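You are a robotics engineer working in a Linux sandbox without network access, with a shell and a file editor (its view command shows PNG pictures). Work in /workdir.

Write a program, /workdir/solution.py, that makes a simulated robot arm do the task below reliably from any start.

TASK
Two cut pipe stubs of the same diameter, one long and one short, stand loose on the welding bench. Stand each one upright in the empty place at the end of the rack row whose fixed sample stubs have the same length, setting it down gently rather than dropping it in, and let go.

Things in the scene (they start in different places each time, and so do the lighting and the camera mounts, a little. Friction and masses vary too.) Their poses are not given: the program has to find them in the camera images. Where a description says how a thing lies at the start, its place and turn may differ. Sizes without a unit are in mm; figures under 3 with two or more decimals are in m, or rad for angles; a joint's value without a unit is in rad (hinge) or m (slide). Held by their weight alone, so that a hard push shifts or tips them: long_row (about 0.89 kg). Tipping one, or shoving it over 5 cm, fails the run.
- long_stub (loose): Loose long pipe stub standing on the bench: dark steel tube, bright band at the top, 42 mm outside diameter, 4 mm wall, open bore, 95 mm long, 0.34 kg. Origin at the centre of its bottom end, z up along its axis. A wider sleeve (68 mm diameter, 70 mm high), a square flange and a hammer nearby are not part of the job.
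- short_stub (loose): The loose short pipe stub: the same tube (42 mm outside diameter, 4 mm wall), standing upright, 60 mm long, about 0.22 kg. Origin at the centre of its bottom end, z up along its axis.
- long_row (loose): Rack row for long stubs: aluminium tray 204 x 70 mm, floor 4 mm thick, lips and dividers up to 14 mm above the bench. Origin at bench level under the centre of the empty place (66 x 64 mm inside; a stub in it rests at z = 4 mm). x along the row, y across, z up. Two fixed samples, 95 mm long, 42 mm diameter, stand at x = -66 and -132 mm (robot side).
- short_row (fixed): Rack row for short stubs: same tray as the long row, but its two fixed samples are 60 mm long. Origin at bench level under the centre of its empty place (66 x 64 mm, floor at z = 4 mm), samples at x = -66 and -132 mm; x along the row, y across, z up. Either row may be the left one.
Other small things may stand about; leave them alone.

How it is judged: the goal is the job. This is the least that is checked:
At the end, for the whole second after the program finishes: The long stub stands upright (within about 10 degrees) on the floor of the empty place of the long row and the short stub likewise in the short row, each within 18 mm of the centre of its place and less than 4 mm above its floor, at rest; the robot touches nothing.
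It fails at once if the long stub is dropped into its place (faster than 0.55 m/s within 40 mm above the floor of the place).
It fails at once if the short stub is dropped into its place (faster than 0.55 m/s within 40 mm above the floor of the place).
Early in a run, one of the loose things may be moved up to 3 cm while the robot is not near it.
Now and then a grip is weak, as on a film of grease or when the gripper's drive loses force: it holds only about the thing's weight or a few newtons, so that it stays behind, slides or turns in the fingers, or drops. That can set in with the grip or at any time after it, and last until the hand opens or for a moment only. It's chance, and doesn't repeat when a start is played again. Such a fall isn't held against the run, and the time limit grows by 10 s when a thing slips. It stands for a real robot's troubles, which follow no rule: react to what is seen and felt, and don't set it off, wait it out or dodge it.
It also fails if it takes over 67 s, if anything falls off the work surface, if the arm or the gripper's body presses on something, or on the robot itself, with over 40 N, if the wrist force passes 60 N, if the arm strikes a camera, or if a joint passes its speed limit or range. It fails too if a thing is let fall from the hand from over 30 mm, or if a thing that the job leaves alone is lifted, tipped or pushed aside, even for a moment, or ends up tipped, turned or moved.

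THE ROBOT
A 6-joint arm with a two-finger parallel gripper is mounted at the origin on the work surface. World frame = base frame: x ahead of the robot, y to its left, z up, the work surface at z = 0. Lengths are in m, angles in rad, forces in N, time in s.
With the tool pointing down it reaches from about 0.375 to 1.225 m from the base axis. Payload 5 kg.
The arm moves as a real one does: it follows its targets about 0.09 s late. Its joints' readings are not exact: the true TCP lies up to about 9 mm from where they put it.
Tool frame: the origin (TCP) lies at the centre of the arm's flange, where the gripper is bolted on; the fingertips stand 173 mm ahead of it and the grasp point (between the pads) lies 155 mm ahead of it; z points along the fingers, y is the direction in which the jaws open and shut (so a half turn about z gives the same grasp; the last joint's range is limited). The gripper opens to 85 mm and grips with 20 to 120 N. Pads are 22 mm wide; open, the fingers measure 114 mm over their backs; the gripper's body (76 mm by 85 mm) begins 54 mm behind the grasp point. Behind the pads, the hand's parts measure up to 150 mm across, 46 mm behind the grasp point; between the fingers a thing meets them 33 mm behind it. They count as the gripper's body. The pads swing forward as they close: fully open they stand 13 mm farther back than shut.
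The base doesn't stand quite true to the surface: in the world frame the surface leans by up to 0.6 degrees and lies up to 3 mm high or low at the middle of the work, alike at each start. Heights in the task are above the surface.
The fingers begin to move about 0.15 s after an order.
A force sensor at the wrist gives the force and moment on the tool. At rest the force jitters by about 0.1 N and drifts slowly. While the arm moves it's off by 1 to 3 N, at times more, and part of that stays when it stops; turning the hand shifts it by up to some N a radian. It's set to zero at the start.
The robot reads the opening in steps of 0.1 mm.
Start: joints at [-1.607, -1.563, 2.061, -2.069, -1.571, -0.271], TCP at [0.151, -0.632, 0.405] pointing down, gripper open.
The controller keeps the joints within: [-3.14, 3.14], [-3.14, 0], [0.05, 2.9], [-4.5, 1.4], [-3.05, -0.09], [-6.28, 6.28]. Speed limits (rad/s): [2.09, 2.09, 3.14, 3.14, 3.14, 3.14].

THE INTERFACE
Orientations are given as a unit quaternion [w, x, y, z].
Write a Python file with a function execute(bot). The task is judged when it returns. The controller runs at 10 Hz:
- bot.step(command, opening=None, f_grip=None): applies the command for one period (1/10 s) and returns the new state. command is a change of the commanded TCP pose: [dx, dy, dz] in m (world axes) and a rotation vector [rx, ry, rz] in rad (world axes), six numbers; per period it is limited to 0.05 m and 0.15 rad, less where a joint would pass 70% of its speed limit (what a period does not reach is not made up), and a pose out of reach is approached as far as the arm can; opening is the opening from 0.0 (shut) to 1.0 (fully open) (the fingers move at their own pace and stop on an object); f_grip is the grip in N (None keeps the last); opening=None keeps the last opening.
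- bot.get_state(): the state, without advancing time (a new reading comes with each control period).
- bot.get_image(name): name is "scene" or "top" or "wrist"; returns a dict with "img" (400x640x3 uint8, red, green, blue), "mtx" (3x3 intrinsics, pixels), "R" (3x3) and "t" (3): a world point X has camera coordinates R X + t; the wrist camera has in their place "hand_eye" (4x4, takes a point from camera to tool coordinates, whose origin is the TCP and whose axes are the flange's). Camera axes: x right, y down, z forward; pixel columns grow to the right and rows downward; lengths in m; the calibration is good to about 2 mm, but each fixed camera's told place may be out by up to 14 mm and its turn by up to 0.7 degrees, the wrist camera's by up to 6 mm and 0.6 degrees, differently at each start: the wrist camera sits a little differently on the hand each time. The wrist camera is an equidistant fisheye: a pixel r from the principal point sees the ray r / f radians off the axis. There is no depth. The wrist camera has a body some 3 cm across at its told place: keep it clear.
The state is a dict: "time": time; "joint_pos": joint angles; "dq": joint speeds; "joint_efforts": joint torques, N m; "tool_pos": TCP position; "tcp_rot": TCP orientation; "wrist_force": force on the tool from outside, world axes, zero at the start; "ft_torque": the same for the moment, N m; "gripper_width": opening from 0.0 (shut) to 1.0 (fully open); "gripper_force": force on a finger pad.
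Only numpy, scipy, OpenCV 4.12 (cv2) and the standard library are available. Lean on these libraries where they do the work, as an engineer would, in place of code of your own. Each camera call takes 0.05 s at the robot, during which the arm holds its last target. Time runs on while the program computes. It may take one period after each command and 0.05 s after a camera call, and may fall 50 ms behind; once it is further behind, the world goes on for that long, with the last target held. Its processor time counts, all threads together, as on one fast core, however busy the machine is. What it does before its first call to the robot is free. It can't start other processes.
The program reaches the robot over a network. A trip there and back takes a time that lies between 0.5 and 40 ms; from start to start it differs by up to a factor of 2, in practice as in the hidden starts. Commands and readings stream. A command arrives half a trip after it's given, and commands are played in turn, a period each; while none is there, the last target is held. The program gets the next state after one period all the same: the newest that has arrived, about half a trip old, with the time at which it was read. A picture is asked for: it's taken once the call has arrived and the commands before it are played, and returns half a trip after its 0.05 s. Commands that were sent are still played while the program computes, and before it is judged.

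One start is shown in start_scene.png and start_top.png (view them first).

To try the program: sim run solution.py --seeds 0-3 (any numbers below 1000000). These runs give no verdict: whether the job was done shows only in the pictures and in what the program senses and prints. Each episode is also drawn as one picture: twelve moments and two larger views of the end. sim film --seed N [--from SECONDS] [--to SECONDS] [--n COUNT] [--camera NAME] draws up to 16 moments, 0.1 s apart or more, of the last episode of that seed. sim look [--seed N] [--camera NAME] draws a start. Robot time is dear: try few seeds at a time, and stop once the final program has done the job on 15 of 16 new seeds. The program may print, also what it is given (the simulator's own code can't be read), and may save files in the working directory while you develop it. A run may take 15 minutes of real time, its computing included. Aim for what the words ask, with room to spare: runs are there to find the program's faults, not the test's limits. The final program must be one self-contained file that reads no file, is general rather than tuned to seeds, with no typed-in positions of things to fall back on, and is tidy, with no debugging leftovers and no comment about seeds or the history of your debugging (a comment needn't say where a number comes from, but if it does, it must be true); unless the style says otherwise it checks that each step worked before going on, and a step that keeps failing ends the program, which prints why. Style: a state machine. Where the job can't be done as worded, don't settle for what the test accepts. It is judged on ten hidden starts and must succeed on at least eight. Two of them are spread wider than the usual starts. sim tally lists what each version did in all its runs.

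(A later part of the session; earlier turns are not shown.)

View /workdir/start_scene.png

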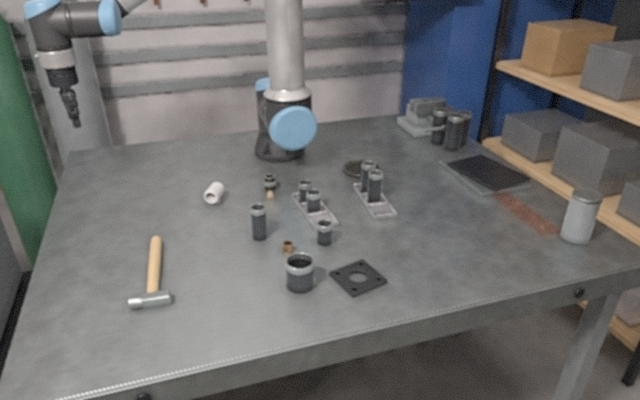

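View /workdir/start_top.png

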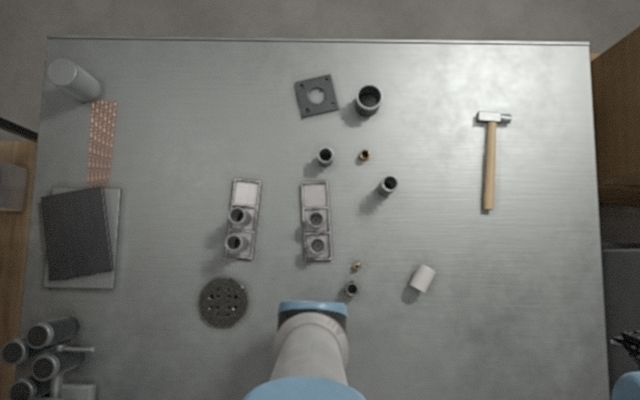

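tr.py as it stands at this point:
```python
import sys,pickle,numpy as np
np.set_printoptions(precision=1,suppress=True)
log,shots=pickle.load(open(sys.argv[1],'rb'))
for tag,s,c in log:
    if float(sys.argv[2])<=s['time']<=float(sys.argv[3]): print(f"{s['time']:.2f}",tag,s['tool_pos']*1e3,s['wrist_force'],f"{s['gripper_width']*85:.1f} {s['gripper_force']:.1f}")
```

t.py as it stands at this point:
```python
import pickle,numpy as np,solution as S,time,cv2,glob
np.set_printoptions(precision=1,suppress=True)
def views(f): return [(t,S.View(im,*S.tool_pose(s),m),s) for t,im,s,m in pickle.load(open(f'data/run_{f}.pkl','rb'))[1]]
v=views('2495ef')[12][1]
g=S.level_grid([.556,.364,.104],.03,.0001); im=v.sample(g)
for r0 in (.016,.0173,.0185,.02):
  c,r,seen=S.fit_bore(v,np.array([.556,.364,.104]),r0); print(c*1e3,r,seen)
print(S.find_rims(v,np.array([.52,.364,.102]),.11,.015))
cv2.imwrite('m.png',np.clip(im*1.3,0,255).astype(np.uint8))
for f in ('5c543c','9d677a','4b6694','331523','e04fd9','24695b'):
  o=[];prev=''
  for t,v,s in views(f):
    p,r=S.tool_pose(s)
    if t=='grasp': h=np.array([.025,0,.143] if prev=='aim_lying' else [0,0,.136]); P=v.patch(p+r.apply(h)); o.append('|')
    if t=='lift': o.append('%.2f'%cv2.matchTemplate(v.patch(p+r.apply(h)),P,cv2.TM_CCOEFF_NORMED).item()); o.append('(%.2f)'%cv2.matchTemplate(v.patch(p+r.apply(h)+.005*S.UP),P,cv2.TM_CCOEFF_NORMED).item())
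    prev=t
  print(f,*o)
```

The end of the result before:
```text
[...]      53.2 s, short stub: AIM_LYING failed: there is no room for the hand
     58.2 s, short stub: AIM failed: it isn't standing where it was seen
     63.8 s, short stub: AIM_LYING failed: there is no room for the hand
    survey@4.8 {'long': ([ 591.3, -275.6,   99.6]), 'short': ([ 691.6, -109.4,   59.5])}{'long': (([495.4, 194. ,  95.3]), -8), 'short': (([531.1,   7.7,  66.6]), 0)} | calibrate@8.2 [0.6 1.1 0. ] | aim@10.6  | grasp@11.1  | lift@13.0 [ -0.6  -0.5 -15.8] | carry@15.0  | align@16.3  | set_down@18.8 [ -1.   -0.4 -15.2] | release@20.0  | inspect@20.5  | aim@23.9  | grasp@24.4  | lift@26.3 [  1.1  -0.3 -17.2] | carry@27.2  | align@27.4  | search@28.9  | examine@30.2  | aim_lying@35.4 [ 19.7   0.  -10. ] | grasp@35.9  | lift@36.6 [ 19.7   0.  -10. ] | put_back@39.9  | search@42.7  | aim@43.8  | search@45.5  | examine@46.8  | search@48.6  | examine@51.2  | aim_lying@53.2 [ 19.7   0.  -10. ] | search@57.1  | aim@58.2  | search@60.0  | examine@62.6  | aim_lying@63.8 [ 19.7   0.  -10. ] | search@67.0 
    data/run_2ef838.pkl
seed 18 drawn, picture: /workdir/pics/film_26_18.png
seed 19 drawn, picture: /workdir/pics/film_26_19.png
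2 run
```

```bash
cd /workdir; cat > sh2.py <<'E'
import sys,pickle,cv2,numpy as np
I=[]
for a in sys.argv[2:]:
  f,n=a.split(':'); shots=pickle.load(open(f'data/run_{f}.pkl','rb'))[1]; k0=[s[0] for s in shots].index('search')
  for k,(tag,im,s,m) in list(enumerate(shots))[k0:k0+int(n)]:
    i=im['img'][...,::-1].copy(); cv2.putText(i,f"{f} {k} {tag} {s['time']:.1f}",(5,20),0,.7,(0,255,255),2); I.append(i)
while len(I)%3: I.append(I[0]*0)
cv2.imwrite(sys.argv[1],np.vstack([np.hstack(I[i:i+3]) for i in range(0,len(I),3)]))
E
python3 sh2.py m0.png 68252d:3 eaa82a:3 86ea6d:6; python3 sh2.py m1.png 2ef838:12
```

View /workdir/m0.png

View /workdir/m1.png

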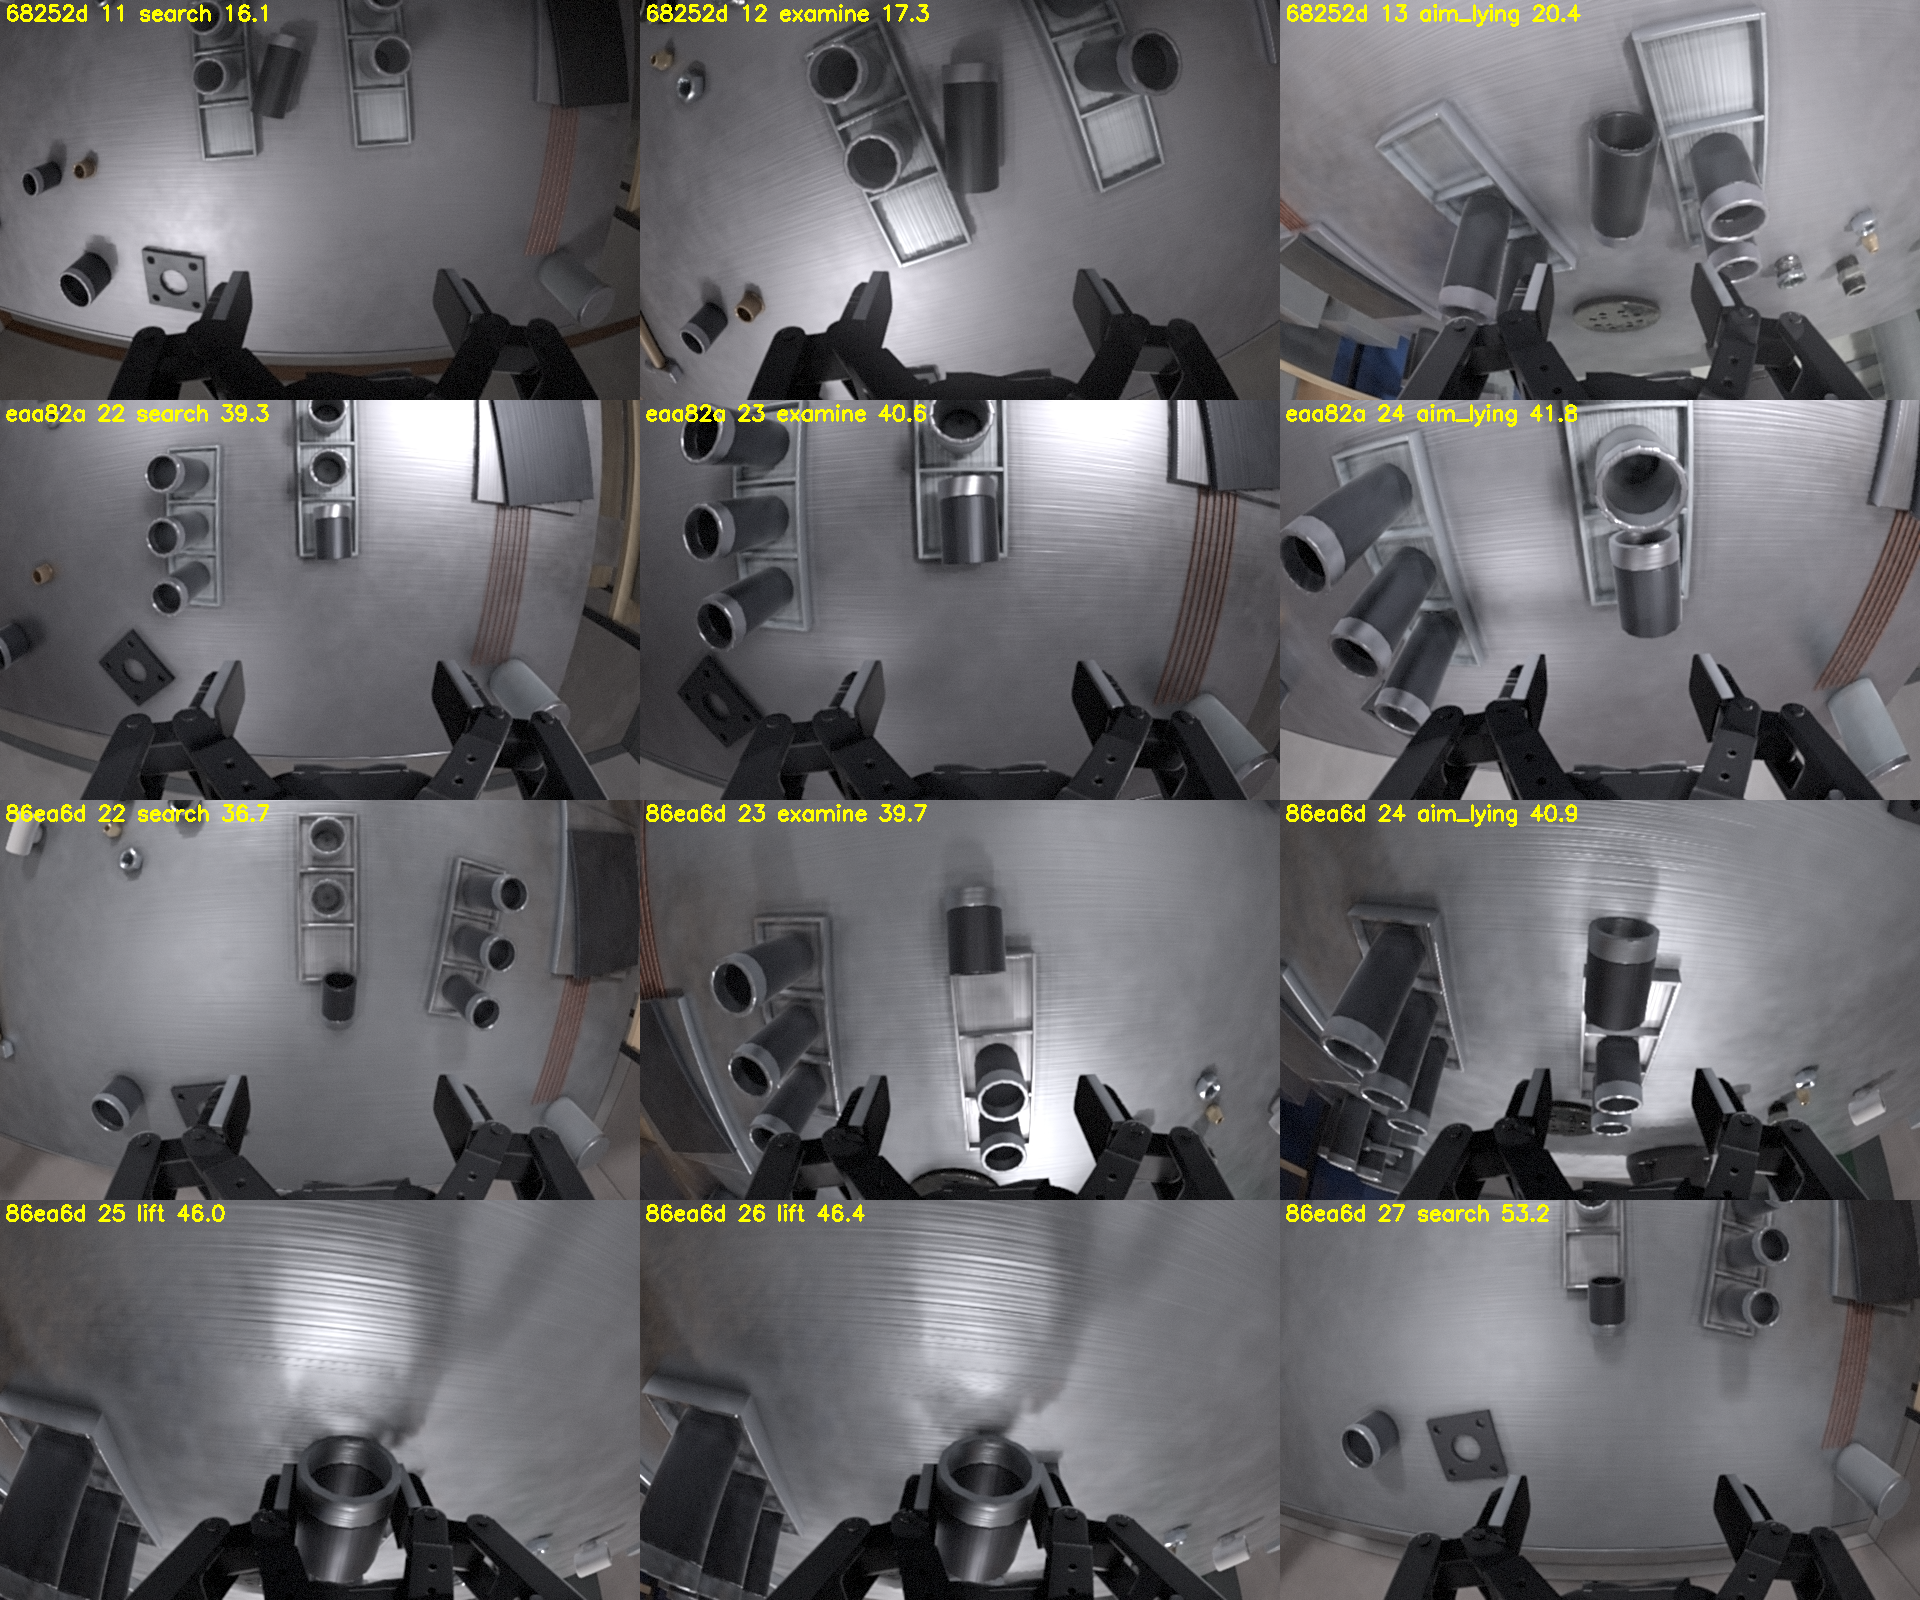

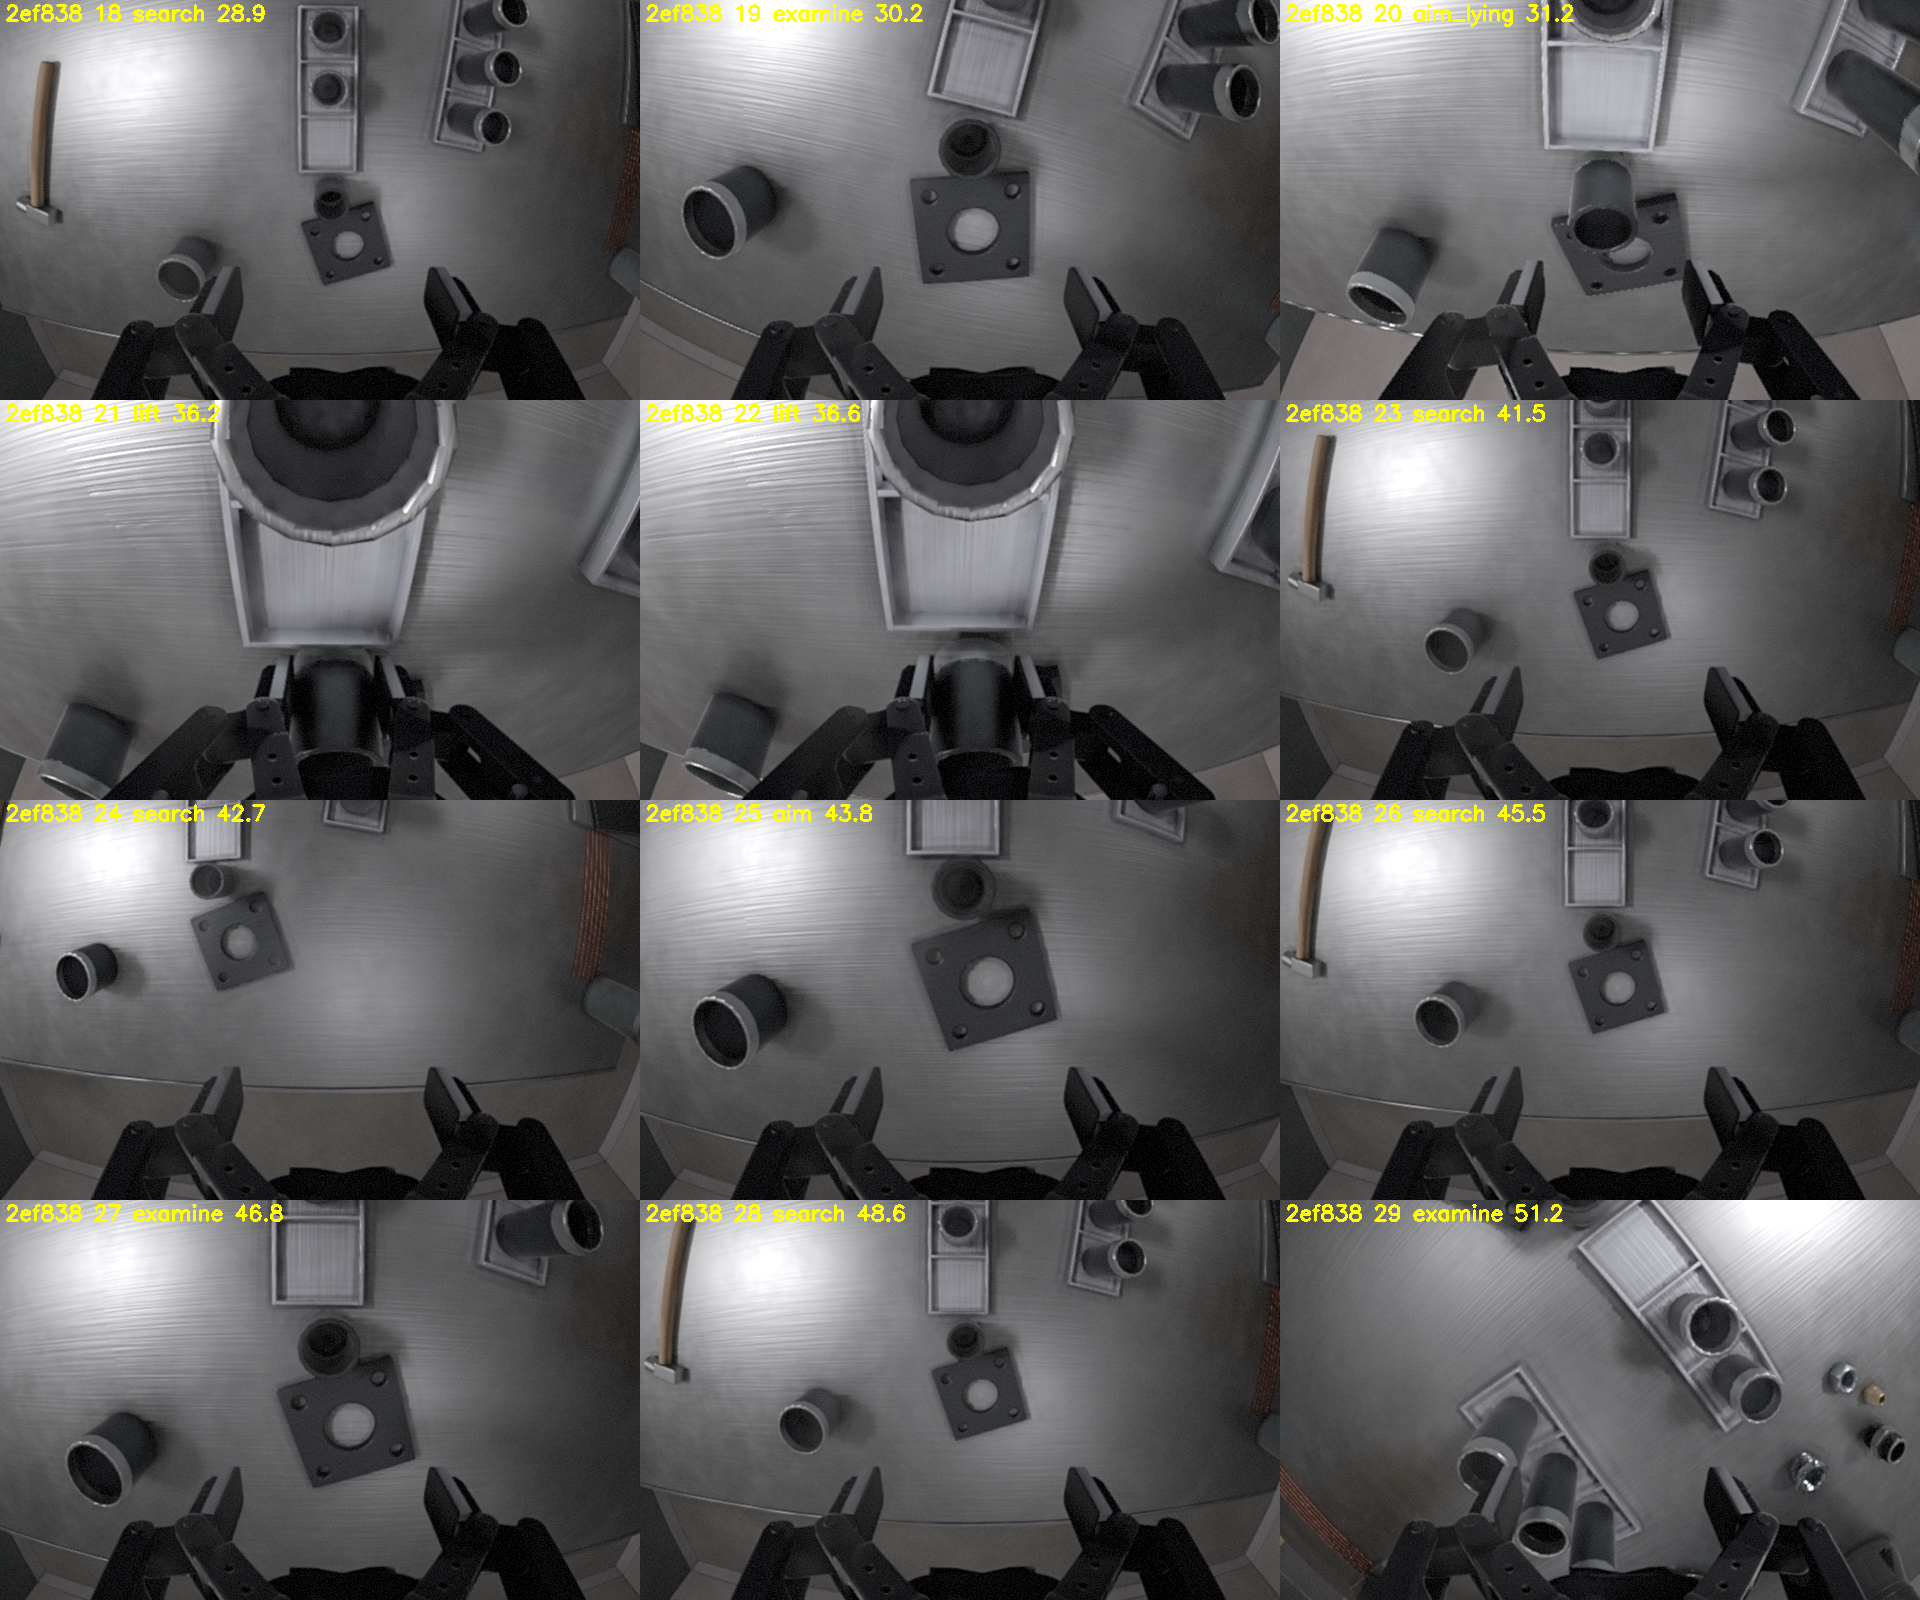

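```bash
cd /workdir; python3 tr.py data/run_348b49.pkl 18.3 19.4;python3 tr.py data/run_eaa82a.pkl 25.5 26.5; python3 tr.py data/run_86ea6d.pkl 11.7 12.8
cat > t2.py <<'E'
import pickle,numpy as np,solution as S,cv2,warnings
warnings.simplefilter('ignore')
I=[]
for f in ('214537676','331523','a72aca','2495ef','5c543c','0aa40d','e04fd9','09ec08','280f71','b22bca','2ef838','eaa82a'):
    V=[S.View(im,*S.tool_pose(s),m) for t,im,s,m in pickle.load(open(f'data/run_{f}.pkl','rb'))[1] if t=='survey']
    g=S.level_grid([.58,0,.03],(.32,.55),.003); E=[]
    for v in V:
        sh=cv2.GaussianBlur(np.log(v.colour+20),(0,0),1.3)
        e=(np.hypot(cv2.Sobel(sh,-1,1,0),cv2.Sobel(sh,-1,0,1))/8).max(2)
        e=cv2.dilate(e,cv2.getStructuringElement(cv2.MORPH_ELLIPSE,(13,13)))
        x,y=v.project(g); o=cv2.remap(e,x,y,1); o[(y<0)|(y>240)|(x<0)|(x>639)]=np.nan; E.append(o)
    m=np.nanmean(E,0)
    I.append(cv2.applyColorMap(np.clip(np.nan_to_num(m,nan=0)/.15*255,0,255).astype(np.uint8),cv2.COLORMAP_TURBO)[::-1,::-1])
cv2.imwrite('m.png',cv2.resize(np.vstack([np.hstack(I[i:i+3]) for i in range(0,12,3)]),None,fx=1.6,fy=1.6))
E
python3 t2.py
```

View /workdir/m.png

```text
18.38 grasp [706.2 -15.4 242. ] [-1.1  0.6  1.8] 40.7 25.8
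18.48 grasp [706.2 -15.4 242. ] [-1.3  0.6  2.2] 40.7 25.9
18.58 lift [706.2 -15.4 242. ] [-0.9  0.6  1.3] 40.4 28.6
18.68 lift [706.2 -15.4 242. ] [-1.   0.6  1.3] 40.4 28.6
18.85 lift [706.  -15.4 242.8] [-1.5 -0.1 -3.5] 40.4 27.6
18.95 lift [706.  -15.4 247.8] [-1.4  0.1 -2.7] 40.4 25.5
19.05 lift [706.1 -15.4 252.8] [-1.4  0.7 -2.2] 40.3 25.5
19.15 lift [706.1 -15.4 253.7] [-1.1  0.4 -2.6] 40.3 25.5
19.32 put_back [706.1 -15.4 253.7] [-0.6  0.4 -1.7] 40.3 25.6
25.58 grasp [ 526.7 -157.3  207.7] [ 0.4 -0.7  3.3] 40.9 25.2
25.68 lift [ 526.7 -157.3  207.7] [ 0.6 -0.9  2.4] 40.4 27.5
25.78 lift [ 526.7 -157.3  207.6] [ 0.7 -1.2  0.7] 40.7 7.0
25.95 lift [ 526.6 -157.2  208.7] [ 0.6 -1.2 -1.4] 40.7 6.4
26.05 lift [ 526.6 -157.2  213.8] [ 0.7 -1.   0.1] 40.7 5.4
26.15 lift [ 526.7 -157.2  218.7] [ 0.4 -1.7 -0. ] 40.7 4.6
26.25 lift [ 526.7 -157.2  219.6] [ 0.9 -1.1 -0.4] 40.7 6.6
26.42 put_back [ 526.7 -157.2  219.6] [ 0.7 -1.2  0.2] 40.7 6.7
11.72 grasp [ 628.1 -165.4  242.2] [1.9 0.6 2.2] 41.7 25.7
11.82 grasp [ 628.1 -165.4  242.2] [1.8 0.4 2.3] 41.7 25.7
11.92 lift [ 628.1 -165.4  242.2] [1.8 0.  1.8] 41.7 25.6
12.02 lift [ 628.  -165.4  242.1] [ 1.9 -0.5  0.5] 42.3 10.8
12.18 lift [ 627.9 -165.4  243. ] [ 1.4 -0.  -2.2] 42.3 9.7
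12.28 lift [ 627.9 -165.4  248.1] [ 0.9 -0.4 -0.7] 40.7 5.2
12.38 lift [ 628.  -165.4  253.1] [ 1.2  0.1 -0.3] 40.5 9.5
12.48 lift [ 628.  -165.4  254. ] [ 1.2  0.  -0.7] 40.5 10.5
12.65 put_back [ 628.  -165.4  254. ] [ 1.5  0.2 -0.2] 40.5 10.6
12.75 put_back [ 628.  -165.4  254. ] [ 1.6  0.2 -0.2] 40.5 10.6
```

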